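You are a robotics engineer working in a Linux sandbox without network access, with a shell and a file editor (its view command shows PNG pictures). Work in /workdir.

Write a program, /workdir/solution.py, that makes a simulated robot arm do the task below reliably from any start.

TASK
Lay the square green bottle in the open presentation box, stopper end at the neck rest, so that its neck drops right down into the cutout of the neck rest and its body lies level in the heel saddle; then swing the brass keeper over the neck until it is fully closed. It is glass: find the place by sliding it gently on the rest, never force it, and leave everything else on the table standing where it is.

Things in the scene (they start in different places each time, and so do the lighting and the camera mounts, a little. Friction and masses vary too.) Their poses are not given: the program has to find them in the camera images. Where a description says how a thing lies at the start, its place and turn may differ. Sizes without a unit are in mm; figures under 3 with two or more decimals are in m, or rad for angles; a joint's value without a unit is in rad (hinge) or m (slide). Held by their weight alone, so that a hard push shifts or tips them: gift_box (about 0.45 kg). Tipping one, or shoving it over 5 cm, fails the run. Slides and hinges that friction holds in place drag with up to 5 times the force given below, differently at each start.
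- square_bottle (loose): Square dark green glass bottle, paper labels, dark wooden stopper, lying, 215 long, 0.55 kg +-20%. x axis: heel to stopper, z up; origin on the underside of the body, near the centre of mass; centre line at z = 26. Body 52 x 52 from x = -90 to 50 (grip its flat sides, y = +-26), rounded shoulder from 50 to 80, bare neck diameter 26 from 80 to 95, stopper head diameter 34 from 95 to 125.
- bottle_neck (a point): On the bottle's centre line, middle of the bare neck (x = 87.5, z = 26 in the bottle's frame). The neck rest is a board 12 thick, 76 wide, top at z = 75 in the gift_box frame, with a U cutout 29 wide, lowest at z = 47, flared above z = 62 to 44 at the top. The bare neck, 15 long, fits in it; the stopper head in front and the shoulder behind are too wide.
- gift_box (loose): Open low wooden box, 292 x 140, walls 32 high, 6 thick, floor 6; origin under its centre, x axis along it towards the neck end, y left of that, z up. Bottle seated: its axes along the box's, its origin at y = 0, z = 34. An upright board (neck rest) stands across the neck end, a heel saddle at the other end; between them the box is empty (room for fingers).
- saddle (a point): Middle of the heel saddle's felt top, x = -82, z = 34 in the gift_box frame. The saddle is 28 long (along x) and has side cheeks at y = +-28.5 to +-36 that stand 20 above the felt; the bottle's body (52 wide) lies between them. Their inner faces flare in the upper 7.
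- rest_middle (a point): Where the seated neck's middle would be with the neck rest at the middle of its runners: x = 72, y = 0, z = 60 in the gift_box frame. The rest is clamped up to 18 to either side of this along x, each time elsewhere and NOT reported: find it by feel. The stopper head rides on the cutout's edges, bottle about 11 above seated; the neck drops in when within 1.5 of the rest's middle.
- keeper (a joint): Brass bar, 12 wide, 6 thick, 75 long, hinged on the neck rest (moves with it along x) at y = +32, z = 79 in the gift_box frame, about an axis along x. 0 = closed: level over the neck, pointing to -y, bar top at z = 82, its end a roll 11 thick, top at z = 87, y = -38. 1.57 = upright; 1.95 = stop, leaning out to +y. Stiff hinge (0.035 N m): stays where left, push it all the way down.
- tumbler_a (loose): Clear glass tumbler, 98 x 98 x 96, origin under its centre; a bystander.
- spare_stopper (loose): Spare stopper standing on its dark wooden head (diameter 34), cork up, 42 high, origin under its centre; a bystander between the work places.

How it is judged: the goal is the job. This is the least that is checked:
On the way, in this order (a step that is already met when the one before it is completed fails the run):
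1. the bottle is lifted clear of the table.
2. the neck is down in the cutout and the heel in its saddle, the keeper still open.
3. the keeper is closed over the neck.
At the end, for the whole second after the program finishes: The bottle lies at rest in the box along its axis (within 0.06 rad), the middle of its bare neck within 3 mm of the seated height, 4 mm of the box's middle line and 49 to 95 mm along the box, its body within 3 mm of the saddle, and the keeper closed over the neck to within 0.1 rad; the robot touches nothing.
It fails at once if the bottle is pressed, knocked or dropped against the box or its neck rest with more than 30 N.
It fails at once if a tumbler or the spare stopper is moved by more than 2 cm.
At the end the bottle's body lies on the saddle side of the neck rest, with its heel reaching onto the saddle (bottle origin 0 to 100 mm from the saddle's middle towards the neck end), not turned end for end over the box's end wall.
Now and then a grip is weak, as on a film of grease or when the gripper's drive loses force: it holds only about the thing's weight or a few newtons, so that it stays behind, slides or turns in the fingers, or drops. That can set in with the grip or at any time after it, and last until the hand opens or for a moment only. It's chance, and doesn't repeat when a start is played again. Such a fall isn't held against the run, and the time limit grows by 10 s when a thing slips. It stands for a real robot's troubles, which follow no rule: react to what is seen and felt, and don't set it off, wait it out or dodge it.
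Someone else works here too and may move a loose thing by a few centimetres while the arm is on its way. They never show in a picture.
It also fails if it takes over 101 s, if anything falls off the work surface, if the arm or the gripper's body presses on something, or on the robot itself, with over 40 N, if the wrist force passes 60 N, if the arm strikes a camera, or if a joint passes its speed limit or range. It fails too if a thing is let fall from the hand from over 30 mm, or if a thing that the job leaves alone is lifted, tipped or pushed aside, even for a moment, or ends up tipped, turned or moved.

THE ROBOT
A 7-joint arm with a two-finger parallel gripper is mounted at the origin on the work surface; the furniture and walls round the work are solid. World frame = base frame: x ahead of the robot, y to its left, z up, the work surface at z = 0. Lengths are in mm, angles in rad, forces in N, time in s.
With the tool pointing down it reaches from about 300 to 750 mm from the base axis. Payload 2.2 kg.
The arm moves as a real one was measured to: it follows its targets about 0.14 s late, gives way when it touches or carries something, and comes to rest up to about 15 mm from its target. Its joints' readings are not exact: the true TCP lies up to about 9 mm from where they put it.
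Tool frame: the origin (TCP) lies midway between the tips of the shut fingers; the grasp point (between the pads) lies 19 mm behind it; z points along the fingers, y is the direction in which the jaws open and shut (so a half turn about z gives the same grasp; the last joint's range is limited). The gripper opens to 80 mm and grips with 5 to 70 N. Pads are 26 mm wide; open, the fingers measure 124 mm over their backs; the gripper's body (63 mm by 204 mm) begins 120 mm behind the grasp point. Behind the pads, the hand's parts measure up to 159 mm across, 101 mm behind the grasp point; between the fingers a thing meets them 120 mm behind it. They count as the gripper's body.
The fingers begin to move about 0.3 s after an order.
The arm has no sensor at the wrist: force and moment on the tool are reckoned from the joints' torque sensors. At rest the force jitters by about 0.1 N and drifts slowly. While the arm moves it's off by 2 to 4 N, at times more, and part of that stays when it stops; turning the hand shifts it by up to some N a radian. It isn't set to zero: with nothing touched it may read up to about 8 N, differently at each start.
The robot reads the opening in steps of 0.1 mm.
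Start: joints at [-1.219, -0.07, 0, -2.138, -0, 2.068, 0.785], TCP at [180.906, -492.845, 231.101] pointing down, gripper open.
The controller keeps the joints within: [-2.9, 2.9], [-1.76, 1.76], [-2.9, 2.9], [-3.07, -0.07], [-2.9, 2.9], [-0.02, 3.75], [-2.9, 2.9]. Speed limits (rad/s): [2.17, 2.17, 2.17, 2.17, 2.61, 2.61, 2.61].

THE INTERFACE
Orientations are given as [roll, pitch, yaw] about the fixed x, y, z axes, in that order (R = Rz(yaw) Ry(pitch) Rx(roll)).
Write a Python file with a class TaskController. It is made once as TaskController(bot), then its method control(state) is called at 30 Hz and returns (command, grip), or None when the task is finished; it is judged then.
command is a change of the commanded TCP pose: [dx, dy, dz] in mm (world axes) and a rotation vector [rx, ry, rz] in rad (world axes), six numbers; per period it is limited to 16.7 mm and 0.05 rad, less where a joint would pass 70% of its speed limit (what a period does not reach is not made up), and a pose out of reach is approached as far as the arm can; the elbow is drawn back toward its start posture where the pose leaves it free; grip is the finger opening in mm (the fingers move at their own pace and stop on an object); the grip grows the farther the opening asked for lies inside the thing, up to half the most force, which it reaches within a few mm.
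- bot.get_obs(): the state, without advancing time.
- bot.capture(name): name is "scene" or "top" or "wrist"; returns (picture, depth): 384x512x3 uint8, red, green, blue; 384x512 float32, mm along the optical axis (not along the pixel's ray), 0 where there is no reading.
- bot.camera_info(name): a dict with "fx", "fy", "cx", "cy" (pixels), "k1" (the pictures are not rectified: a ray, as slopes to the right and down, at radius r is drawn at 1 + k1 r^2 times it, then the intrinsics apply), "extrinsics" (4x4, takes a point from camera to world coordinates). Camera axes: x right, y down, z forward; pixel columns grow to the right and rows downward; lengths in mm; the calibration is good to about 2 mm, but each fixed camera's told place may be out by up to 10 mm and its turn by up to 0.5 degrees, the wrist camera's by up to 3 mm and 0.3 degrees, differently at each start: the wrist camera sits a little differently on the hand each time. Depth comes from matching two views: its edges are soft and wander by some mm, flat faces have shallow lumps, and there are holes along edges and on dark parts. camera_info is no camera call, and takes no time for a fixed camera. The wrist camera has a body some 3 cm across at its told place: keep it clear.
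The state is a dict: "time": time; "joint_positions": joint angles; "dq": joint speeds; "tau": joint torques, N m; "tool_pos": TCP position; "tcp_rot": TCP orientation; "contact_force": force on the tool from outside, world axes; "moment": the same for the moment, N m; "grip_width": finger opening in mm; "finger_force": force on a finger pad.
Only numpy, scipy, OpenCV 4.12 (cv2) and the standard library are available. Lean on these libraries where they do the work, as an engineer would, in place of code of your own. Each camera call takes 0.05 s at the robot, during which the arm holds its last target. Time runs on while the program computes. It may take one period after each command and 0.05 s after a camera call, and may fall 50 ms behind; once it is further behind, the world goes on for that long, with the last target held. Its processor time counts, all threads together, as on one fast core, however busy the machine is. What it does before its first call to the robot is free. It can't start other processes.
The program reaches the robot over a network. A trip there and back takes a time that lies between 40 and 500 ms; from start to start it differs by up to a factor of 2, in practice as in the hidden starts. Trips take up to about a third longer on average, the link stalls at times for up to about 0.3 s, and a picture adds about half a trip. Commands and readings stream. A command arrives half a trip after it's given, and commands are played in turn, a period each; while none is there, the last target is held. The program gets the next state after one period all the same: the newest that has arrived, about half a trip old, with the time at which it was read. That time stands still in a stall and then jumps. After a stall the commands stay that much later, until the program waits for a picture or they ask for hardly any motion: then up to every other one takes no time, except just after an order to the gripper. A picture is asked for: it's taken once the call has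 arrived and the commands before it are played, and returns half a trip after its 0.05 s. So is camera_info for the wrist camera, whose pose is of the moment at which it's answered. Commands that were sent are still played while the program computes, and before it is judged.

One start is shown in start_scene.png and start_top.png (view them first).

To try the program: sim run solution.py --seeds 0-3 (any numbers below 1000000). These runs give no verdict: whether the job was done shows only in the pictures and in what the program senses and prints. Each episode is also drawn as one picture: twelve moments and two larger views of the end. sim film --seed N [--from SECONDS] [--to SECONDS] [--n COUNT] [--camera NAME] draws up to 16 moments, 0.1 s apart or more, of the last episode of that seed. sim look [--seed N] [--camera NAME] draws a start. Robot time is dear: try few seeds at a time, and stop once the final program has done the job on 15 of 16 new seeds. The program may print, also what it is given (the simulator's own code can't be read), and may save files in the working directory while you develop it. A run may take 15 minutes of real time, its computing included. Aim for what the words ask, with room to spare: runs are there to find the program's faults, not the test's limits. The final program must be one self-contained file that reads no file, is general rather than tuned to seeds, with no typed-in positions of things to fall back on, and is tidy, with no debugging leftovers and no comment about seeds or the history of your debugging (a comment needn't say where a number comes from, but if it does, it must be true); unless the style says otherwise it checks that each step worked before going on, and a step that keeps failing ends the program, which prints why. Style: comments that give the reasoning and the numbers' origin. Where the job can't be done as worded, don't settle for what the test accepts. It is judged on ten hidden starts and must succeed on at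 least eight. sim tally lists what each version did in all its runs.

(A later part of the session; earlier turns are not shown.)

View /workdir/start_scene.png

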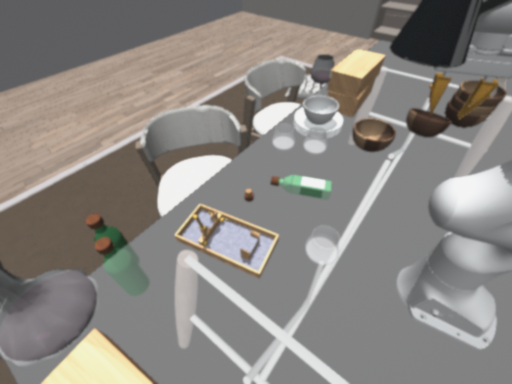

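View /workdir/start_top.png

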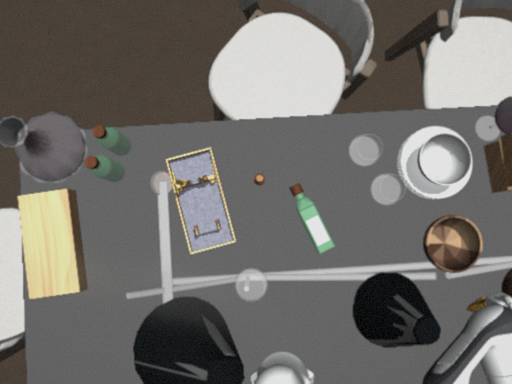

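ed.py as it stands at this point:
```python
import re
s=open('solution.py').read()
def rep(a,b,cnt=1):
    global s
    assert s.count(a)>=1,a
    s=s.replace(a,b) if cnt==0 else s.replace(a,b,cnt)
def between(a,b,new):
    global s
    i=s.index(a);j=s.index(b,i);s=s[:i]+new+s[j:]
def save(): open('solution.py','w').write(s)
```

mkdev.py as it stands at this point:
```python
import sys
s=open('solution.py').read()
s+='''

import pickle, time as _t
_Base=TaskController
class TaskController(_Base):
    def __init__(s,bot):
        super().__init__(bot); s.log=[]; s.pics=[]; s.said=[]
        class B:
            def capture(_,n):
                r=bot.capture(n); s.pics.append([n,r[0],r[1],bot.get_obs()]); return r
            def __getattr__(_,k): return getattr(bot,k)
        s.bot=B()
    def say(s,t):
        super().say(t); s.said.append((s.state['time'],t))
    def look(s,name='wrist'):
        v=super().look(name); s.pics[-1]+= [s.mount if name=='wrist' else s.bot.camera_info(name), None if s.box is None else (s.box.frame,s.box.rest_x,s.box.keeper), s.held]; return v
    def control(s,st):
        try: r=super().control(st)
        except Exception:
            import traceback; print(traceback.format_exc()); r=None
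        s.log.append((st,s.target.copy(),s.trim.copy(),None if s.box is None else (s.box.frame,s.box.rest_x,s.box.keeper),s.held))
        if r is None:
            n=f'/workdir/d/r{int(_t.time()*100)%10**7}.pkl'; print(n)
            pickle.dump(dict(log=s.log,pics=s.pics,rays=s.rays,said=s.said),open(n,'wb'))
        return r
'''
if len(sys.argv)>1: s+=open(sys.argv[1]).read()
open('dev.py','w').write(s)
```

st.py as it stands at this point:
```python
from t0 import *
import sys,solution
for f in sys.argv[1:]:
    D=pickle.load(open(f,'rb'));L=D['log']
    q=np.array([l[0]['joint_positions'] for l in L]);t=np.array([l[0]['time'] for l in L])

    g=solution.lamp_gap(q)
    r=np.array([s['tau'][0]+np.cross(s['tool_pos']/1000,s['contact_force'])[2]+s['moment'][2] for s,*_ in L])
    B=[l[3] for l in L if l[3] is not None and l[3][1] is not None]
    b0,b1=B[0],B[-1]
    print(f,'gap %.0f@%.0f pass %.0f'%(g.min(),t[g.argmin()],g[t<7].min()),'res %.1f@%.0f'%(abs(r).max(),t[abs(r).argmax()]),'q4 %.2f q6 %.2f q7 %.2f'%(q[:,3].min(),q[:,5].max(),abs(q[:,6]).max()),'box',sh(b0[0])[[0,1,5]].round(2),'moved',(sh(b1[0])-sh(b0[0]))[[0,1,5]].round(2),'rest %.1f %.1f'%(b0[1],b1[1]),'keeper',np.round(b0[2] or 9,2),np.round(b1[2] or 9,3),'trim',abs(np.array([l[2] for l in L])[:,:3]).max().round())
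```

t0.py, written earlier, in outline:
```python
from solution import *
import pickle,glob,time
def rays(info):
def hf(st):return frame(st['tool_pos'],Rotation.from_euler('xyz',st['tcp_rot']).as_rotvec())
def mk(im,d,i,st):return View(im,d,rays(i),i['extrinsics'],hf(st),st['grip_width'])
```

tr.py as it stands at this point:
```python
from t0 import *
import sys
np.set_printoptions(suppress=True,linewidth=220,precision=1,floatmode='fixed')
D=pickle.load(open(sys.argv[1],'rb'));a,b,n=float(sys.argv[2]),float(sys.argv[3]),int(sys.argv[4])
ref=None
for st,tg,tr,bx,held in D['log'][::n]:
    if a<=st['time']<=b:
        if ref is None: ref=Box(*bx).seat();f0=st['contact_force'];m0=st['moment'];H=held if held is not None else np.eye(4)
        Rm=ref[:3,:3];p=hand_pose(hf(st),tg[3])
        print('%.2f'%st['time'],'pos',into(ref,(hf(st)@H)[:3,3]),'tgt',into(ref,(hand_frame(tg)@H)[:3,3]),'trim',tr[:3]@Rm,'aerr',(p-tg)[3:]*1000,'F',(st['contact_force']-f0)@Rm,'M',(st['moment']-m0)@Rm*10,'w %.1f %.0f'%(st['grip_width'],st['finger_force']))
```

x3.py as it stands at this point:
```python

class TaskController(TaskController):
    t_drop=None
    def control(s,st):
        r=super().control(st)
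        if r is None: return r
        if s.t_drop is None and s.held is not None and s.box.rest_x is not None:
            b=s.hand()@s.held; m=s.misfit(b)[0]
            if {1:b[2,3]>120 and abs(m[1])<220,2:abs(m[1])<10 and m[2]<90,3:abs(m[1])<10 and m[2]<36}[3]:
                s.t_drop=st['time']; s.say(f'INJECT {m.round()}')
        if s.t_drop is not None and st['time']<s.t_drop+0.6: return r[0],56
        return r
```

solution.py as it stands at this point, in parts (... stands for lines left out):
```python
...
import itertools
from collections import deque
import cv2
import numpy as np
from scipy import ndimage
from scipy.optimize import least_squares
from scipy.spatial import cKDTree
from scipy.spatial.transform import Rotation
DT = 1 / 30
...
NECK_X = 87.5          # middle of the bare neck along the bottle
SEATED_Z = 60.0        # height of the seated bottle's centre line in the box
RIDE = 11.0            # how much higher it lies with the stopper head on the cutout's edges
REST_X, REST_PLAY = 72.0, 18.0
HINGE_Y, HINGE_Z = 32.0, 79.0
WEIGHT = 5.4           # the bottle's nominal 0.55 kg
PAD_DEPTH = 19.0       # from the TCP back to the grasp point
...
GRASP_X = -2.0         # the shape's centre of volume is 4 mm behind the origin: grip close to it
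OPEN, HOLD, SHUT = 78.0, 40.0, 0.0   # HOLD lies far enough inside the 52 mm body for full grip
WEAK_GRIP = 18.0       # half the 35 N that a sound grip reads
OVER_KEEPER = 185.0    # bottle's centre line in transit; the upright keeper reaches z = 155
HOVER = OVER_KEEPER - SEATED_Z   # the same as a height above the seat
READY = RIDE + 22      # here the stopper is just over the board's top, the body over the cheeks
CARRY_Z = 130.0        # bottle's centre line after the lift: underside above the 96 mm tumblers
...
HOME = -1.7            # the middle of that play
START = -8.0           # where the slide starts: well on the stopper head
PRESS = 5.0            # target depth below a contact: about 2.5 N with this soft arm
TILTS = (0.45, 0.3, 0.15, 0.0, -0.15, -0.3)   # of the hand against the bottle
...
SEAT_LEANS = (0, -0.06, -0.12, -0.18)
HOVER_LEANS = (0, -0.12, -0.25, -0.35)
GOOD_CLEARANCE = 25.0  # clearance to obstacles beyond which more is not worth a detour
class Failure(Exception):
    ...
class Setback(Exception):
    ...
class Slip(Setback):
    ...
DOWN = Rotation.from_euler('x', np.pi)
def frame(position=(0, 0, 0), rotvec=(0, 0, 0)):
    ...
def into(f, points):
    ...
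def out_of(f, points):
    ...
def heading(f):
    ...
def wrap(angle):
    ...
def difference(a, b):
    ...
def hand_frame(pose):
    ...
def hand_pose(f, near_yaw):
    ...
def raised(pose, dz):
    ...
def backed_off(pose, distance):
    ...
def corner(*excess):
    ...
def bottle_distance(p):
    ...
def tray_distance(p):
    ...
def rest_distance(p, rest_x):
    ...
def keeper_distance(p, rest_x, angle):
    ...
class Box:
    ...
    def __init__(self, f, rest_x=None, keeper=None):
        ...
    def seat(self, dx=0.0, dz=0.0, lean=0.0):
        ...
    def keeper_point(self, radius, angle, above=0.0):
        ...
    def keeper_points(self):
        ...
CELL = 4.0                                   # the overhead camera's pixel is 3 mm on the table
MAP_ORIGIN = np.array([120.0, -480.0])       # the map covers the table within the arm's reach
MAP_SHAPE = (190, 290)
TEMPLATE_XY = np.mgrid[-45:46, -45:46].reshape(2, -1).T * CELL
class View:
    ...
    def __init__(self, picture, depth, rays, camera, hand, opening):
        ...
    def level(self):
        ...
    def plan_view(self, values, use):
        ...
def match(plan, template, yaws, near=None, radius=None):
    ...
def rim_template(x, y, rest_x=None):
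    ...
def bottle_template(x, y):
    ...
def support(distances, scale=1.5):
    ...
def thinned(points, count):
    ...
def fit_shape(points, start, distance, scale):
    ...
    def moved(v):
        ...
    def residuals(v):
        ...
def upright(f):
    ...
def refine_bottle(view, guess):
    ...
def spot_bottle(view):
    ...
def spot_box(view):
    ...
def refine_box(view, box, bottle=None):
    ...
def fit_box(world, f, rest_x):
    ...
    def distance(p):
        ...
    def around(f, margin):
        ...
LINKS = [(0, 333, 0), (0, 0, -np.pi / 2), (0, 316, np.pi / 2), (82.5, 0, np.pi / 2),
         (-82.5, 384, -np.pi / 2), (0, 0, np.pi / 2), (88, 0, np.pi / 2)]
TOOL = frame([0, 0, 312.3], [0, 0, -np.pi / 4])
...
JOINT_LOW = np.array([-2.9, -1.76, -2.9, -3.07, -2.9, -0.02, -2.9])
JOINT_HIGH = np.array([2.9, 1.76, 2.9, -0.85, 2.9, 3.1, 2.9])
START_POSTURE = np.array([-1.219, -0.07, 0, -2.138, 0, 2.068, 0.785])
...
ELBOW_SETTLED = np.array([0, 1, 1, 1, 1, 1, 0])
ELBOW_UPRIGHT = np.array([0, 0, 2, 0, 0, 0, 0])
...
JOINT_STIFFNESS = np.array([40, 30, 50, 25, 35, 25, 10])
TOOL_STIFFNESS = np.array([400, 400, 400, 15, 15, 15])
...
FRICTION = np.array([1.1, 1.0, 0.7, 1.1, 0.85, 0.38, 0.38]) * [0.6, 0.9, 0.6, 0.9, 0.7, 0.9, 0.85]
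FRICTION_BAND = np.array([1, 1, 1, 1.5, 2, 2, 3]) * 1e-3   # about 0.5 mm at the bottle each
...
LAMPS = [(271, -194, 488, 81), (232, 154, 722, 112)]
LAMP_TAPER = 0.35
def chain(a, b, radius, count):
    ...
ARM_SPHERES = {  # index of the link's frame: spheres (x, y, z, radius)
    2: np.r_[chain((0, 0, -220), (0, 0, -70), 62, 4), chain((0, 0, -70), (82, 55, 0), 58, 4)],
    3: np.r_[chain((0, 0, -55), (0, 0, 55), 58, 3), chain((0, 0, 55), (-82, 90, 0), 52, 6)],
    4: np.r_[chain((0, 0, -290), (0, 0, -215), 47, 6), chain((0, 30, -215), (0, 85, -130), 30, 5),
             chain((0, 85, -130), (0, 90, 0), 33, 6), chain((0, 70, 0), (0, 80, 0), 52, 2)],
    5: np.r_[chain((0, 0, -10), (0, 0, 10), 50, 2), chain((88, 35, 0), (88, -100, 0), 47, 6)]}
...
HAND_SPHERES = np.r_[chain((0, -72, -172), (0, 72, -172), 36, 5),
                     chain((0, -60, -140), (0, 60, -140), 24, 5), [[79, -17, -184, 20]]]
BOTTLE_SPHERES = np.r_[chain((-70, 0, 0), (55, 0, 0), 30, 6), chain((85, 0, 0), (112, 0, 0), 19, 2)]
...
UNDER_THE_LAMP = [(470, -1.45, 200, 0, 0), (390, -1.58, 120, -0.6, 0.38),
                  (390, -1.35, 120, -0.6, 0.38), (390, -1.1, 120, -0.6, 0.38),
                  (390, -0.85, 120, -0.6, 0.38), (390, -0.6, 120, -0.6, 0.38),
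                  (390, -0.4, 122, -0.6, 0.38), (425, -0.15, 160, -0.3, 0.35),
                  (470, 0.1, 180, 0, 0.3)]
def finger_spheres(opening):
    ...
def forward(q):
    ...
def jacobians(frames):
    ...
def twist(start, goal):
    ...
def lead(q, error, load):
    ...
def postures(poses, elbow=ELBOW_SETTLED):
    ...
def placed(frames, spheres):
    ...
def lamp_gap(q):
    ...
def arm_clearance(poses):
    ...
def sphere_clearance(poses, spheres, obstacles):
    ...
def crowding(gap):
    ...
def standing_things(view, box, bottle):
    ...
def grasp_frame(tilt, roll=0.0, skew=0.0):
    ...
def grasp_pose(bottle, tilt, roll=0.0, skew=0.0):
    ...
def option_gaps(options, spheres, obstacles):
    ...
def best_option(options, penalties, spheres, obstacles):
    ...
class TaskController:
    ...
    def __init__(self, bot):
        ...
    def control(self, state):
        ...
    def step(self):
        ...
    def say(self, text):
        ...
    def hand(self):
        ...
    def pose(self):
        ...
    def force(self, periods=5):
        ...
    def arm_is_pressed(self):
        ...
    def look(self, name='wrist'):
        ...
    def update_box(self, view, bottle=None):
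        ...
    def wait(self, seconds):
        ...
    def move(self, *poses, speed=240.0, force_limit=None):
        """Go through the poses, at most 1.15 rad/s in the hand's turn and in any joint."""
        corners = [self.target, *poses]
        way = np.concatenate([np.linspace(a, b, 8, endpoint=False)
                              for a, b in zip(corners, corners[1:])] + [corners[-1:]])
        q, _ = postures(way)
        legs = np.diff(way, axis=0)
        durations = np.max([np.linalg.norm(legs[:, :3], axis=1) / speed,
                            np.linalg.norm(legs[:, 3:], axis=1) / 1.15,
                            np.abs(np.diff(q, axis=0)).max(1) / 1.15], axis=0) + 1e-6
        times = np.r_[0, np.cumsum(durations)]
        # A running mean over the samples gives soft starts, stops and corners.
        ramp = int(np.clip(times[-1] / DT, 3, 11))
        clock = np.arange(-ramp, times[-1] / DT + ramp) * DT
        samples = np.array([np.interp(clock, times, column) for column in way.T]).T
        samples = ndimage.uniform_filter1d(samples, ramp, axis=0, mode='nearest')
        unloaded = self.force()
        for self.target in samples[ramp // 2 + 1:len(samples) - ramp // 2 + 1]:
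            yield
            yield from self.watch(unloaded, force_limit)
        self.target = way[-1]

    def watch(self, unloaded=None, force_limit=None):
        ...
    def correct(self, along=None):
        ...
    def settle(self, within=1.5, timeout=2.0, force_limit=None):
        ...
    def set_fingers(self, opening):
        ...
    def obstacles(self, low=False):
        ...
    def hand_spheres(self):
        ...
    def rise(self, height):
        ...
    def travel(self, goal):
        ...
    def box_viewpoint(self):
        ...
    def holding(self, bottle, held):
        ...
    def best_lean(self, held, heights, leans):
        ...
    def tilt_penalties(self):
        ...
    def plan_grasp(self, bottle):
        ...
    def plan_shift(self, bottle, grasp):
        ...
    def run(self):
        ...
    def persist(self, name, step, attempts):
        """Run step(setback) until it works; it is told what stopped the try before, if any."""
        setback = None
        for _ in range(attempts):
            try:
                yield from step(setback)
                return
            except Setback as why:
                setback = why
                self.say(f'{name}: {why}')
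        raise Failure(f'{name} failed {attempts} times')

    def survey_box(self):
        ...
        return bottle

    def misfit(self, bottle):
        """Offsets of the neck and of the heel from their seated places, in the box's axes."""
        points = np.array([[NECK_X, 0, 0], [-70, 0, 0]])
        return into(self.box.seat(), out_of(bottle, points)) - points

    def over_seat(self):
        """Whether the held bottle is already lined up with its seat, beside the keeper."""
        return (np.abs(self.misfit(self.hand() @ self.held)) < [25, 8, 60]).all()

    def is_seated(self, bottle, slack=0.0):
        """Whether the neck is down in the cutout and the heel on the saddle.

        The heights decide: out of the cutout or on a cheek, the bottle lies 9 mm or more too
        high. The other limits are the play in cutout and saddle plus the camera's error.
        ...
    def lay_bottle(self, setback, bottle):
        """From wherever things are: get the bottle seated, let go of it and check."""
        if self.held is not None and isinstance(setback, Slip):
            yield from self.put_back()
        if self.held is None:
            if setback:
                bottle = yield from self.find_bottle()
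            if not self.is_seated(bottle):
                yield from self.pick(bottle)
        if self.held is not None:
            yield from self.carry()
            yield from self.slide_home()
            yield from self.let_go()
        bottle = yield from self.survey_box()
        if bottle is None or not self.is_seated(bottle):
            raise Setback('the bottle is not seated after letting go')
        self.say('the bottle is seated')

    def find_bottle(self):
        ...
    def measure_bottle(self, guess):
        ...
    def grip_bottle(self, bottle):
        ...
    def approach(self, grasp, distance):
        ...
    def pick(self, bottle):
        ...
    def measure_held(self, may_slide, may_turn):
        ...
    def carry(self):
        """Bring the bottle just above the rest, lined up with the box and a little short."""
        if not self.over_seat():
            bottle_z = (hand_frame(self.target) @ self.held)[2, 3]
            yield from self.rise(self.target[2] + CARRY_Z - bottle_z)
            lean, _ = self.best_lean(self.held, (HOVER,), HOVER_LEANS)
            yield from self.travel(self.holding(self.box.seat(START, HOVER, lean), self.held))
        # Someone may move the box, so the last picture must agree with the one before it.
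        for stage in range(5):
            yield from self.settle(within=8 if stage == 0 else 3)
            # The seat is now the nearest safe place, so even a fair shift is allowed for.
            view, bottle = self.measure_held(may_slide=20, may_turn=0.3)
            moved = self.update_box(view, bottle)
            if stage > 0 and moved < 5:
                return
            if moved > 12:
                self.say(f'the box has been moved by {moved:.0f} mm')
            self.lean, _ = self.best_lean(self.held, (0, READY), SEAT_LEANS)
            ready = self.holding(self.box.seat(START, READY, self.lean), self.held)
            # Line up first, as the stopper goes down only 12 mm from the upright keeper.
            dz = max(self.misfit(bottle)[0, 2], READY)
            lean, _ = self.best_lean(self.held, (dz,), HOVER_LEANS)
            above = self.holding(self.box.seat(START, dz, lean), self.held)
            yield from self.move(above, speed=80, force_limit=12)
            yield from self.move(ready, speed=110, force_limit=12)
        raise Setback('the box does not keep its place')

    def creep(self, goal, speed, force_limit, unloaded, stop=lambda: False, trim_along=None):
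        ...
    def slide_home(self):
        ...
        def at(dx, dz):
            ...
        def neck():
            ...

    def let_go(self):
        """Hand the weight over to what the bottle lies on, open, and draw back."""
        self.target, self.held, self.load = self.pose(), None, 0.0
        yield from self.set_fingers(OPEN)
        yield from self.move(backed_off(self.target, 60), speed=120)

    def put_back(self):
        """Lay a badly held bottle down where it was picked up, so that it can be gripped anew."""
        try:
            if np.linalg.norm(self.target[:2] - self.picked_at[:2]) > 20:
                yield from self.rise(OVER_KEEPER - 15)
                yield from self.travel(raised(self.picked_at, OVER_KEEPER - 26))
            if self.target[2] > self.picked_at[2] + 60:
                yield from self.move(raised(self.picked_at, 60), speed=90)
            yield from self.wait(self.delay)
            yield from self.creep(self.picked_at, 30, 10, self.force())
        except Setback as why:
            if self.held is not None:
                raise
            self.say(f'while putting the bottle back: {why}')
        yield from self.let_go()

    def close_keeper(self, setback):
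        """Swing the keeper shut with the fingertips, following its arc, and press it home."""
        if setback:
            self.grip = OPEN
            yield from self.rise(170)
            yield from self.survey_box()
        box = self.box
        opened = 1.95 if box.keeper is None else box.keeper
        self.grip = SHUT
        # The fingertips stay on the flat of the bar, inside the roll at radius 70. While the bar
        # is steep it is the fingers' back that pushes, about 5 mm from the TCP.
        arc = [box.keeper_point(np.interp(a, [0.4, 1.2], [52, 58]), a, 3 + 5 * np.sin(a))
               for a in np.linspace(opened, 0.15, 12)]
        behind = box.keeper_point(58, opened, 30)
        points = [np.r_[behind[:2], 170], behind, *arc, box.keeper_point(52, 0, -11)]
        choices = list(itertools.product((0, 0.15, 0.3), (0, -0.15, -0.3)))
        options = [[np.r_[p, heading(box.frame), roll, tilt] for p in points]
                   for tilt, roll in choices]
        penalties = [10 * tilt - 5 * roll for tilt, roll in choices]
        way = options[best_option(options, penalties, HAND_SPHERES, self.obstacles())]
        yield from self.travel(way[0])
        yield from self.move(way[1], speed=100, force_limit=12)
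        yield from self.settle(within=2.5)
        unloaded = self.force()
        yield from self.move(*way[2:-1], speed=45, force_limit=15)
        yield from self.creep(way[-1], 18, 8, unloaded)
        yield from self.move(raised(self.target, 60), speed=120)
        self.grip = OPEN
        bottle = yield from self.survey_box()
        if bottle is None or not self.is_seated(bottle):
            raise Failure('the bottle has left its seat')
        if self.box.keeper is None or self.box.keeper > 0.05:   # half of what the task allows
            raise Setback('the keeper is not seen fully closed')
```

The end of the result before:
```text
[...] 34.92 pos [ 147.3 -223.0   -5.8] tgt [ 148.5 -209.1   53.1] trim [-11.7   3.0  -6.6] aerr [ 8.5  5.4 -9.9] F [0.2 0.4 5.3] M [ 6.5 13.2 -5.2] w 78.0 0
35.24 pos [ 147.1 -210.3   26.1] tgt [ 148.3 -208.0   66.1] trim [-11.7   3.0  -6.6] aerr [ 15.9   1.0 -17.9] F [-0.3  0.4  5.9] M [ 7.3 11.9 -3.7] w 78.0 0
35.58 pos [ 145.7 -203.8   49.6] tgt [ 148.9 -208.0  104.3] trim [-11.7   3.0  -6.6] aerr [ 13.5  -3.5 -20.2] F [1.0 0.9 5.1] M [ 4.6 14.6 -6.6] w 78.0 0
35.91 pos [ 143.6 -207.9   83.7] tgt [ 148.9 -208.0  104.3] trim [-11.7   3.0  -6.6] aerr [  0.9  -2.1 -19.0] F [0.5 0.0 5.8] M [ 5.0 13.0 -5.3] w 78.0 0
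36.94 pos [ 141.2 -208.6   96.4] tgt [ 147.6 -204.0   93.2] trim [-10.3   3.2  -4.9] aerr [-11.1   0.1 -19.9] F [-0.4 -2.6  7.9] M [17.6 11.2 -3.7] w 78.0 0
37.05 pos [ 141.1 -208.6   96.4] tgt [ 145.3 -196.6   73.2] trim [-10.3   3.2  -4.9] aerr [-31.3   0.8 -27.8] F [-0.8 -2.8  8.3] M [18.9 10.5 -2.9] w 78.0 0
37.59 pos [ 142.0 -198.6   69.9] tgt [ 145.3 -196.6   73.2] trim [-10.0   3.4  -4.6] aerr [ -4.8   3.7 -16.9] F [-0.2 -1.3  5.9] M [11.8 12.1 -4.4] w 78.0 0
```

```bash
cd /workdir && cat > e12.py <<'EOF'
from ed import *
between("    def put_back(", "    def close_keeper(", '''    def put_down(self):
        """Lay a badly held bottle down, so that it can be gripped anew.

        If it has sunk onto the rest or nearly so, it is left there; otherwise it goes back to
        where it was picked up, as that place is known to be free.
        """
        try:
            if self.over_seat(up_to=RIDE + 12):
                place, speed, force_limit = raised(self.pose(), -RIDE - 12), 12, 3
            else:
                place, speed, force_limit = self.picked_at, 30, 7
                if np.linalg.norm(self.target[:2] - place[:2]) > 20:
                    yield from self.rise(self.height_for(OVER_KEEPER))
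                    yield from self.travel(raised(place, self.height_for(CARRY_Z) - place[2]))
                if self.target[2] > place[2] + 60:
                    yield from self.move(raised(place, 60), speed=90)
            yield from self.wait(self.delay)
            yield from self.creep(place, speed, force_limit, self.force())
        except Setback as why:
            if self.held is not None:
                raise
            self.say(f'while putting the bottle down: {why}')
        yield from self.let_go()

''')
rep("self.put_back()", "self.put_down()")
rep('''    def over_seat(self):
        """Whether the held bottle is already lined up with its seat, beside the keeper."""
        return (np.abs(self.misfit(self.hand() @ self.held)) < [25, 8, 60]).all()
''','''    def over_seat(self, up_to=60):
        """Whether the held bottle is lined up with its seat and at most so high above it."""
        return (np.abs(self.misfit(self.hand() @ self.held)) < [25, 8, up_to]).all()

    def height_for(self, z):
        """The hand's height at which the lower end of the held bottle's centre line is at z."""
        ends = out_of(hand_frame(self.target) @ self.held, [[-90, 0, 0], [125, 0, 0]])
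        return self.target[2] + z - ends[:, 2].min()
''')
rep("""            bottle_z = (hand_frame(self.target) @ self.held)[2, 3]
            yield from self.rise(self.target[2] + CARRY_Z - bottle_z)
""","""            yield from self.rise(self.height_for(CARRY_Z))
""")
rep("""                setback = why
""","""                setback = why
                self.trim = np.zeros(6)   # it may have wound up against whatever went wrong
""")
save()
EOF
python3 e12.py
for v in 2 3; do cat > x3.py <<EOF

class TaskController(TaskController):
    t_drop=None
    def control(s,st):
        r=super().control(st)
        if r is None: return r
        if s.t_drop is None and s.held is not None and s.box.rest_x is not None:
            b=s.hand()@s.held; m=s.misfit(b)[0]
            if {2:abs(m[1])<10 and m[2]<130 and st['time']>20,3:abs(m[1])<10 and m[2]<36}[$v]:
                s.t_drop=st['time']; s.say(f'INJECT {m.round()}')
        if s.t_drop is not None and st['time']<s.t_drop+0.6: return r[0],56
        return r
EOF
python3 mkdev.py x3.py; cp dev.py dev$v.py; done; (sim run dev2.py --seeds 53,54; sim run dev3.py --seeds 52,55) > o.txt 2>&1; cat o.txt;python3 st.py $(grep -o 'd/r.*pkl' o.txt)
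```

```text
seed 53: ran (86.1 s, 4.67 s of it while the program computed)
  peaks (forces smoothed over 0.04 s; joint_speed as a share of its limit): {'wrist_N': 7.92, 'joint_speed': 0.53}
  printed:
    [ 18.8 s] no square grip is possible here: shifting the bottle first
    [ 31.4 s] the bottle is lifted
    [ 35.1 s] INJECT [-47. -10. 109.]
    [ 36.5 s] laying the bottle in: the bottle slipped out of the fingers
    [ 56.5 s] the bottle is lifted
    [ 73.4 s] the bottle is seated
    [ 84.5 s] done: the bottle is seated and the keeper closed
    /workdir/d/r2575843.pkl
seed 54: stopped at 23.43 s: the arm or the gripper's body pressed on something with over 40 N (arm forearm on chandelier_1_c10) (23.43 s, 1.46 s of it while the program computed)
  peaks (forces smoothed over 0.04 s; joint_speed as a share of its limit): {'wrist_N': 6.96, 'joint_speed': 0.46}; upsets: ['square_bottle was moved 30 mm at 4.3 s']
  printed:
    [ 18.0 s] the bottle is lifted
    [ 20.8 s] INJECT [ 91.  -9. 121.]
    [ 21.8 s] laying the bottle in: the bottle is not where it was in the fingers
    [ 22.1 s] while putting the bottle down: the bottle slipped out of the fingers
seed 53 drawn, picture: /workdir/pics/film_45_53.png
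seed 54 drawn, picture: /workdir/pics/film_45_54.png
2 run
seed 52: ran (47.13 s, 2.44 s of it while the program computed)
  peaks (forces smoothed over 0.04 s; joint_speed as a share of its limit): {'wrist_N': 11.08, 'joint_speed': 0.53}
  printed:
    [ 19.1 s] the bottle is lifted
    [ 25.4 s] INJECT [-7. -5. 35.]
    [ 27.9 s] laying the bottle in: the bottle has slid 35 mm and 0.04 rad in the fingers
    [ 35.5 s] the bottle is seated
    [ 45.5 s] done: the bottle is seated and the keeper closed
    /workdir/d/r2581148.pkl
seed 55: ran (61.32 s, 3.34 s of it while the program computed)
  peaks (forces smoothed over 0.04 s; joint_speed as a share of its limit): {'wrist_N': 8.3, 'joint_speed': 0.5}; upsets: ['square_bottle was moved 21 mm at 4.4 s']
  printed:
    [ 19.5 s] the bottle is lifted
    [ 24.9 s] INJECT [-11.  -8.  34.]
    [ 26.2 s] laying the bottle in: the bottle slipped out of the fingers
    [ 36.5 s] the bottle is lifted
    [ 49.0 s] the bottle is seated
    [ 59.8 s] done: the bottle is seated and the keeper closed
    /workdir/d/r2582764.pkl
seed 52 drawn, picture: /workdir/pics/film_47_52.png
seed 55 drawn, picture: /workdir/pics/film_47_55.png
2 run
d/r2575843.pkl gap 10@19 pass 18 res 4.1@24 q4 -2.92 q6 2.91 q7 2.79 box [580.42 255.96   0.21] moved [-2.08 -0.29 -0.  ] rest 81.0 81.0 keeper 1.72 0.005 trim 8.0
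d/r2581148.pkl gap 17@7 pass 17 res 3.8@44 q4 -2.92 q6 2.76 q7 1.97 box [515.82 341.88  -0.25] moved [-2.77 -1.19  0.  ] rest 88.0 88.0 keeper 1.88 0.005 trim 7.0
d/r2582764.pkl gap 16@7 pass 16 res 4.1@26 q4 -2.92 q6 2.93 q7 2.02 box [550.76 285.19  -0.13] moved [ 0.96 -2.77 -0.  ] rest 71.0 71.0 keeper 1.73 -0.01 trim 7.0
```

```bash
cd /workdir && cat > e13.py <<'EOF'
from ed import *
rep('''        """Go through the poses, at most 1.15 rad/s in the hand's turn and in any joint."""''',
'''        """Go through the poses, at most 1.15 rad/s in the hand's turn and in any joint.

        Close to a lamp the pace falls to a sixth, as a touch is answered only after the delay.
        """''')
rep("""        durations = np.max([np.linalg.norm(legs[:, :3], axis=1) / speed,
                            np.linalg.norm(legs[:, 3:], axis=1) / 1.15,
                            np.abs(np.diff(q, axis=0)).max(1) / 1.15], axis=0) + 1e-6
""","""        pace = np.interp(lamp_gap(q[1:]), [0, 15], [1 / 6, 1])
        durations = np.max([np.linalg.norm(legs[:, :3], axis=1) / np.minimum(speed, 240 * pace),
                            np.linalg.norm(legs[:, 3:], axis=1) / (1.15 * pace),
                            np.abs(np.diff(q, axis=0)).max(1) / (1.15 * pace)], axis=0) + 1e-6
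""")
rep("""        yield from self.move(backed_off(self.target, 60), speed=120)
""","""        # At z = 120 the fingertips are clear of the bottle; going higher only nears the lamp.
        distance = np.clip(120 - self.target[2], 0, 60)
        yield from self.move(backed_off(self.target, distance), speed=120)
""")
save()
EOF
python3 e13.py
cat > x3.py <<EOF

class TaskController(TaskController):
    t_drop=None
    def control(s,st):
        r=super().control(st)
        if r is None: return r
        if s.t_drop is None and s.held is not None and s.box.rest_x is not None:
            b=s.hand()@s.held; m=s.misfit(b)[0]
            if abs(m[1])<10 and m[2]<130 and st['time']>20:
                s.t_drop=st['time']; s.say(f'INJECT {m.round()}')
        if s.t_drop is not None and st['time']<s.t_drop+0.6: return r[0],56
        return r
EOF
python3 mkdev.py x3.py; sim run dev.py --seeds 54,56,57 > o.txt 2>&1; cat o.txt;python3 st.py $(grep -o 'd/r.*pkl' o.txt)
```

```text
seed 54: ran (80.01 s, 4.64 s of it while the program computed)
  peaks (forces smoothed over 0.04 s; joint_speed as a share of its limit): {'wrist_N': 14.6, 'joint_speed': 0.53}; upsets: ['square_bottle was moved 30 mm at 4.3 s']
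  printed:
    [ 17.2 s] the bottle is lifted
    [ 20.1 s] INJECT [  3.  -8. 125.]
    [ 21.5 s] laying the bottle in: the bottle slipped out of the fingers
    [ 32.6 s] laying the bottle in: the bottle has slid 2 mm and 0.15 rad in the fingers
    [ 45.0 s] the bottle is lifted
    [ 68.6 s] the bottle is seated
    [ 78.5 s] done: the bottle is seated and the keeper closed
    /workdir/d/r2597761.pkl
seed 56: ran (36.68 s, 4.63 s of it while the program computed)
  peaks (forces smoothed over 0.04 s; joint_speed as a share of its limit): {'wrist_N': 8.48, 'joint_speed': 0.46}
  printed:
    [ 18.5 s] the bottle is lifted
    [ 21.8 s] INJECT [-10.   6. 125.]
    [ 23.4 s] laying the bottle in: the bottle slipped out of the fingers
    [ 26.1 s] laying the bottle in: there is no posture in which the arm can get there
    [ 28.2 s] laying the bottle in: there is no posture in which the arm can get there
    [ 30.4 s] laying the bottle in: there is no posture in which the arm can get there
    [ 32.7 s] laying the bottle in: there is no posture in which the arm can get there
    [ 34.9 s] laying the bottle in: there is no posture in which the arm can get there
    [ 34.9 s] giving up: laying the bottle in failed 6 times
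    /workdir/d/r2590833.pkl
seed 57: ran (35.74 s, 4.78 s of it while the program computed)
  peaks (forces smoothed over 0.04 s; joint_speed as a share of its limit): {'wrist_N': 7.68, 'joint_speed': 0.46}
  printed:
    [ 18.6 s] the bottle is lifted
    [ 21.7 s] INJECT [-13.  10. 124.]
    [ 23.1 s] laying the bottle in: the bottle slipped out of the fingers
    [ 25.6 s] laying the bottle in: there is no posture in which the arm can get there
    [ 27.7 s] laying the bottle in: there is no posture in which the arm can get there
    [ 29.9 s] laying the bottle in: there is no posture in which the arm can get there
    [ 31.9 s] laying the bottle in: there is no posture in which the arm can get there
    [ 34.0 s] laying the bottle in: there is no posture in which the arm can get there
    [ 34.0 s] giving up: laying the bottle in failed 6 times
    /workdir/d/r2590563.pkl
seed 54 drawn, picture: /workdir/pics/film_50_54.png
seed 56 drawn, picture: /workdir/pics/film_50_56.png
seed 57 drawn, picture: /workdir/pics/film_50_57.png
3 run
d/r2597761.pkl gap 12@69 pass 18 res 3.1@21 q4 -2.92 q6 2.94 q7 2.09 box [450.06 276.9    0.04] moved [ 1.3  -1.65 -0.  ] rest 87.0 87.0 keeper 1.76 0.005 trim 14.0
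d/r2590833.pkl gap 22@10 pass 26 res 3.8@21 q4 -2.92 q6 2.67 q7 2.23 box [ 560.72 -129.07    0.11] moved [-2.53 -3.93  0.  ] rest 62.5 62.5 keeper 1.62 1.625 trim 6.0
d/r2590563.pkl gap 27@2 pass 27 res 2.9@1 q4 -2.92 q6 2.67 q7 1.81 box [ 586.62 -141.37   -0.08] moved [-1.51 -2.05 -0.  ] rest 65.5 65.5 keeper 1.67 1.685 trim 5.0
```

View /workdir/pics/film_50_56.png

```bash
cd /workdir && cat > an34.py <<'EOF'
from t0 import *
import solution as S,sys
np.set_printoptions(linewidth=220,suppress=True,precision=2)
for f in sys.argv[1:]:
  D=pickle.load(open(f,'rb'))
  def view(p):
    cam=hf(p[3])@p[4] if p[0]=='wrist' else np.array(p[4]['extrinsics'])
    v=View(p[1],p[2],D['rays'][p[0]],cam,hf(p[3]),p[3]['grip_width'])
    if p[0]!='wrist': v.level()
    return v
  v=view(D['pics'][0]);c=TaskController(None);b=spot_bottle(v);c.box=spot_box(v);c.clutter=standing_things(v,c.box,b)
  c.box=Box(*D['log'][-1][3])
  v=view(D['pics'][-1]);b2=refine_bottle(v,spot_bottle(v));print(sh(b2),sh(np.linalg.inv(c.box.seat())@b2),c.misfit(b2))
  rows=[]
  for ch in itertools.product(TILTS,(0,-.12,.12,-.24,.24),(0,)):
    p=grasp_pose(b2,*ch);P=np.array([p,raised(p,25),backed_off(p,60),backed_off(p,115)])
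    sc=sphere_clearance(P,np.r_[HAND_SPHERES,finger_spheres(OPEN)],c.obstacles(True))
    print(ch,p[3:],arm_clearance(P).round(),sc.round())
EOF
python3 an34.py d/r2590833.pkl d/r2590563.pkl; python3 tr.py d/r2597761.pkl 45 66 20
```

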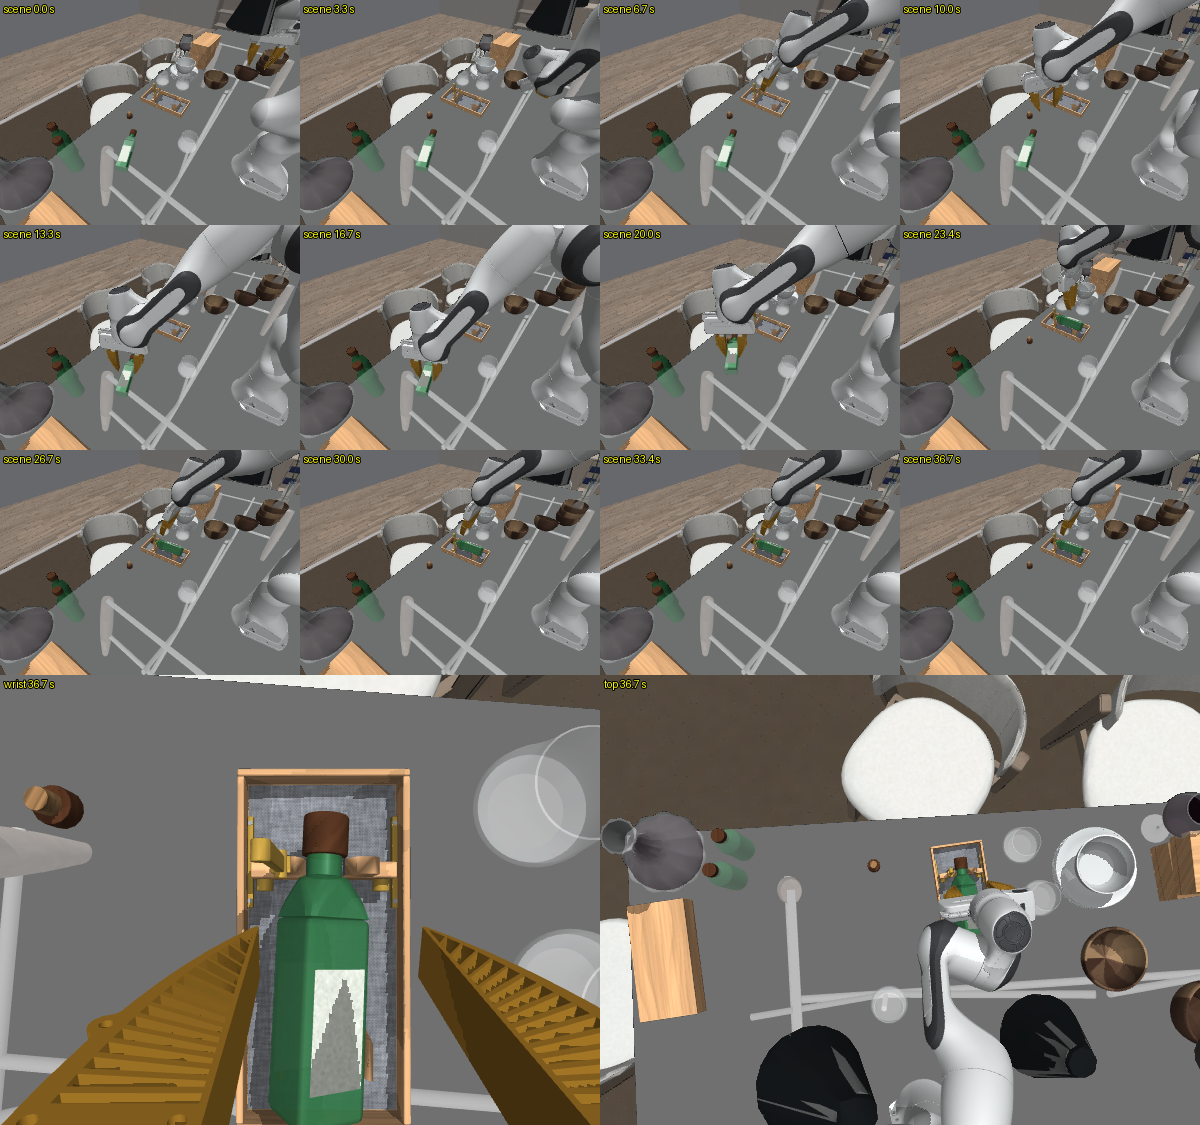

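```text
[ 531.67 -130.81   67.01    0.51    0.05    0.06] [-0.56  4.49  5.34  0.52  0.06 -0.05] [[-0.83  0.43 -0.15]
 [-0.35  7.74  9.73]]
(0.45, 0, 0) [0.03 0.51 0.39] [-63. -55. -59. -39.] [20. 32. 33. 44.]
(0.45, -0.12, 0) [0.04 0.39 0.39] [-40. -32. -29.  -6.] [26. 37. 41. 44.]
(0.45, 0.12, 0) [0.03 0.63 0.38] [-80. -80. -89. -69.] [19. 31. 31. 44.]
(0.45, -0.24, 0) [0.05 0.27 0.39] [-19. -11.  -3. -12.] [30. 41. 44. 44.]
(0.45, 0.24, 0) [0.01 0.75 0.38] [-94. -94. -87. -56.] [18. 31. 30. 44.]
(0.3, 0, 0) [0.03 0.51 0.24] [-64. -59. -72. -66.] [24. 33. 39. 44.]
(0.3, -0.12, 0) [0.04 0.39 0.24] [-44. -38. -43. -31.] [28. 36. 44. 44.]
(0.3, 0.12, 0) [0.03 0.63 0.23] [-80. -78. -96. -81.] [23. 32. 37. 44.]
(0.3, -0.24, 0) [0.05 0.27 0.24] [-25. -19. -16. -15.] [30. 39. 44. 44.]
(0.3, 0.24, 0) [0.01 0.75 0.23] [-91. -92. -83. -57.] [22. 31. 36. 44.]
(0.15, 0, 0) [0.03 0.51 0.09] [-55. -53. -65. -73.] [27. 32. 44. 44.]
(0.15, -0.12, 0) [0.04 0.39 0.09] [-41. -38. -46. -48.] [28. 34. 44. 44.]
(0.15, 0.12, 0) [0.03 0.63 0.08] [-73. -69. -82. -81.] [27. 32. 43. 44.]
(0.15, -0.24, 0) [0.05 0.27 0.09] [-26. -22. -24. -18.] [30. 38. 44. 44.]
(0.15, 0.24, 0) [0.01 0.75 0.08] [-91. -89. -85. -66.] [24. 32. 41. 44.]
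(0.0, 0, 0) [ 0.03  0.51 -0.06] [-56. -47. -55. -59.] [27. 30. 44. 44.]
(0.0, -0.12, 0) [ 0.04  0.39 -0.06] [-33. -28. -34. -37.] [29. 33. 44. 44.]
(0.0, 0.12, 0) [ 0.03  0.63 -0.07] [-81. -72. -83. -82.] [27. 31. 44. 44.]
(0.0, -0.24, 0) [ 0.05  0.27 -0.06] [-17. -14. -17. -16.] [29. 37. 44. 44.]
(0.0, 0.24, 0) [ 0.01  0.75 -0.07] [-95. -92. -89. -74.] [24. 31. 44. 44.]
(-0.15, 0, 0) [ 0.03  0.51 -0.21] [-66. -58. -69. -76.] [27. 29. 44. 44.]
(-0.15, -0.12, 0) [ 0.04  0.39 -0.21] [-43. -35. -41. -43.] [28. 32. 44. 44.]
(-0.15, 0.12, 0) [ 0.03  0.63 -0.22] [-90. -82. -97. -99.] [27. 29. 44. 44.]
(-0.15, -0.24, 0) [ 0.05  0.27 -0.21] [-22. -14. -16. -13.] [28. 36. 44. 44.]
(-0.15, 0.24, 0) [ 0.01  0.75 -0.22] [-89. -97. -87. -76.] [24. 30. 42. 44.]
(-0.3, 0, 0) [ 0.03  0.51 -0.36] [-77. -70. -85. -82.] [26. 28. 44. 44.]
(-0.3, -0.12, 0) [ 0.04  0.39 -0.36] [-55. -48. -61. -71.] [26. 31. 44. 44.]
(-0.3, 0.12, 0) [ 0.03  0.63 -0.37] [  -78.   -88.   -73. -1000.] [26. 28. 44. 44.]
(-0.3, -0.24, 0) [ 0.05  0.27 -0.36] [-35. -28. -36. -41.] [26. 36. 44. 44.]
(-0.3, 0.24, 0) [ 0.01  0.75 -0.37] [  -61.   -74.   -50. -1000.] [24. 28. 40. 44.]
45.33 pos [-9.4 -4.4 27.7] tgt [-9.8 -2.1 28.3] trim [ 0.3 -0.8  5.1] aerr [-2.7 -4.1  2.9] F [0.0 0.0 0.0] M [0.0 0.0 0.0] w 50.3 35
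46.37 pos [-6.3 -3.3 32.9] tgt [-7.7 -0.7 33.7] trim [ 0.3 -0.7  5.2] aerr [-3.0 -7.7  5.6] F [ 1.0 -0.1  0.8] M [ 0.5 -2.4  0.6] w 50.3 35
47.36 pos [-8.1 -2.6 32.0] tgt [-7.8 -0.8 25.6] trim [ 0.2 -0.6  5.2] aerr [-0.7 -4.2  0.9] F [ 0.1  0.7 -0.5] M [ 1.8 -2.4 -1.2] w 50.3 35
48.02 pos [-9.8 -3.9 16.1] tgt [-7.9 -0.8 15.4] trim [ 0.2 -0.6  5.2] aerr [-0.9 -6.0 -1.6] F [1.4 2.1 1.1] M [ 5.1 -3.6 -2.1] w 50.3 35
48.67 pos [-9.4 -3.6 16.1] tgt [-7.9 -0.8 15.4] trim [1.6 1.6 4.7] aerr [-1.5 -4.5 -0.8] F [0.7 0.2 0.1] M [ 1.1 -2.8  0.2] w 50.3 35
49.36 pos [-7.8 -2.1 15.1] tgt [-7.9 -0.8 14.7] trim [2.2 4.0 4.6] aerr [-0.3 -2.3  0.1] F [ 1.4  0.2 -0.3] M [ 0.8 -4.0 -0.7] w 50.3 35
50.02 pos [-8.6 -0.8 10.6] tgt [-7.9 -0.8  8.3] trim [2.2 4.0 4.6] aerr [-0.7  1.9 -1.1] F [-0.8  0.0  1.3] M [0.7 0.6 0.2] w 50.3 35
50.69 pos [-8.6 -0.6  7.6] tgt [-7.9 -0.8  4.4] trim [2.2 4.0 4.6] aerr [-1.8  2.4  2.7] F [-1.8  0.2  2.2] M [ 0.8  1.1 -1.1] w 50.3 35
51.36 pos [-8.2 -0.5  6.2] tgt [-6.0 -0.8  4.4] trim [2.8 4.0 4.6] aerr [-1.8  3.8  2.2] F [-1.9  0.2  1.5] M [ 0.5  1.4 -1.2] w 50.3 35
52.02 pos [-2.6 -0.7  5.7] tgt [-3.3 -0.8  4.4] trim [2.2 4.0 4.6] aerr [-2.3  2.6  4.4] F [-0.1 -0.3 -0.5] M [-0.3 -1.5  0.4] w 50.3 35
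52.69 pos [-1.6 -1.3  4.8] tgt [-0.7 -0.8  4.4] trim [0.9 4.0 4.6] aerr [-3.0  1.4  2.9] F [-1.0 -0.3 -0.4] M [-0.1  0.4  0.4] w 50.3 35
53.35 pos [ 0.7 -1.3  4.7] tgt [ 2.0 -0.8  4.4] trim [0.8 4.0 4.6] aerr [-3.1  1.5  2.8] F [ 0.3  0.3 -0.6] M [ 0.9 -2.3 -0.6] w 50.3 35
54.02 pos [ 0.9 -1.2  4.7] tgt [ 1.7 -0.8  2.9] trim [2.2 4.0 4.6] aerr [-2.8  1.8  1.4] F [-1.7 -0.2 -0.8] M [-0.4  0.4 -0.3] w 50.3 35
54.69 pos [ 0.9 -1.0  3.9] tgt [-1.5 -0.8 -4.3] trim [2.2 4.0 4.6] aerr [-2.1 -0.5  4.9] F [-3.1 -1.1  2.6] M [-2.8  0.8 -1.4] w 50.3 35
55.79 pos [ 1.0 -1.1  3.6] tgt [-1.4 -0.8 -2.8] trim [2.2 4.0 4.6] aerr [-1.7  2.2 10.1] F [-5.7 -1.9  6.9] M [-5.3  8.0 -0.8] w 50.3 35
56.47 pos [ 1.1 -1.1  6.3] tgt [ 1.1 -1.0 18.7] trim [2.2 4.0 4.6] aerr [-1.1  4.0 -4.2] F [-2.7 -2.0 -1.2] M [-4.0  6.7  2.4] w 50.3 35
57.13 pos [ 1.9  0.1 17.3] tgt [-7.5 -1.4 15.8] trim [2.2 4.0 4.6] aerr [-5.2  7.9 24.2] F [-0.7  0.7 -0.5] M [ 0.9 -1.0 -2.3] w 50.3 35
57.79 pos [-4.7  0.7 14.1] tgt [-7.8 -1.4 15.7] trim [0.9 3.1 5.2] aerr [1.6 4.3 5.5] F [-0.9 -1.9 -0.2] M [-4.4 -0.2  2.0] w 50.3 35
58.47 pos [-7.4 -0.0 15.7] tgt [-7.8 -1.4 15.7] trim [-0.9  0.8  6.2] aerr [-0.5  4.1  1.8] F [-0.1 -0.0 -1.2] M [ 0.0 -3.1  0.0] w 50.3 35
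59.12 pos [-8.4 -2.8 14.9] tgt [-7.8 -1.4 15.7] trim [0.1 0.3 6.7] aerr [-3.7 -2.3 -2.7] F [-1.0  0.8 -0.5] M [ 2.2 -0.5 -1.5] w 50.3 35
59.79 pos [-8.7 -2.1 15.0] tgt [-7.9 -1.4 12.8] trim [0.8 0.6 7.3] aerr [-2.5 -1.3 -2.7] F [ 0.4  0.1 -0.6] M [ 0.7 -3.1 -0.7] w 50.3 35
60.46 pos [-9.8 -2.3 11.6] tgt [-7.9 -1.4  6.3] trim [0.8 0.6 7.3] aerr [ 0.0 -5.3 -3.0] F [-0.5  0.3 -0.7] M [ 0.9 -1.7 -0.3] w 50.3 35
61.12 pos [-9.9 -1.5  8.8] tgt [-7.6 -1.4  4.7] trim [1.0 0.6 7.3] aerr [ 0.0 -2.5 -1.4] F [-3.2 -1.1  1.0] M [-1.8  3.2  2.2] w 50.3 35
61.79 pos [-8.9 -1.5  8.6] tgt [-5.0 -1.4  4.7] trim [3.5 0.6 7.3] aerr [-1.0  0.4  0.0] F [-2.1  0.8  0.6] M [2.1 0.7 0.5] w 50.3 35
62.47 pos [-2.6 -2.3  8.3] tgt [-2.3 -1.4  4.7] trim [4.8 0.6 7.2] aerr [ 1.3 -2.4  3.1] F [-0.0 -0.6 -0.8] M [-0.9 -3.1  1.3] w 50.3 35
63.12 pos [-0.2 -2.7  7.0] tgt [ 0.3 -1.4  4.7] trim [3.2 0.6 7.3] aerr [ 0.2 -3.1  1.5] F [-0.6  1.2  0.0] M [ 2.8 -0.1 -1.9] w 50.3 35
63.80 pos [ 0.8 -2.8  7.0] tgt [ 2.4 -1.4  4.7] trim [3.3 0.6 7.3] aerr [-0.1 -2.2  0.5] F [-2.2  0.9  1.5] M [ 2.4  5.2 -0.0] w 50.3 35
64.46 pos [ 0.7 -2.6  6.7] tgt [ 0.7 -1.4  0.7] trim [0.8 0.6 7.3] aerr [-2.3 -1.3 -0.5] F [-1.1 -0.1  1.6] M [0.6 2.8 0.9] w 50.3 35
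65.12 pos [ 0.1 -3.1  2.0] tgt [-1.6 -1.4 -4.3] trim [0.8 0.6 7.3] aerr [ 1.0 -4.0  1.0] F [-1.0 -0.5  0.4] M [-1.0 -0.9  0.6] w 50.3 35
Traceback (most recent call last):
  File "/workdir/an34.py", line 13, in <module>
    v=view(D['pics'][-1]);b2=refine_bottle(v,spot_bottle(v));print(sh(b2),sh(np.linalg.inv(c.box.seat())@b2),c.misfit(b2))
                                                                             ~~~~~~~~~~~~~~~~~~~~~~~~~~~^~~
ValueError: matmul: Input operand 1 does not have enough dimensions (has 0, gufunc core with signature (n?,k),(k,m?)->(n?,m?) requires 1)
```

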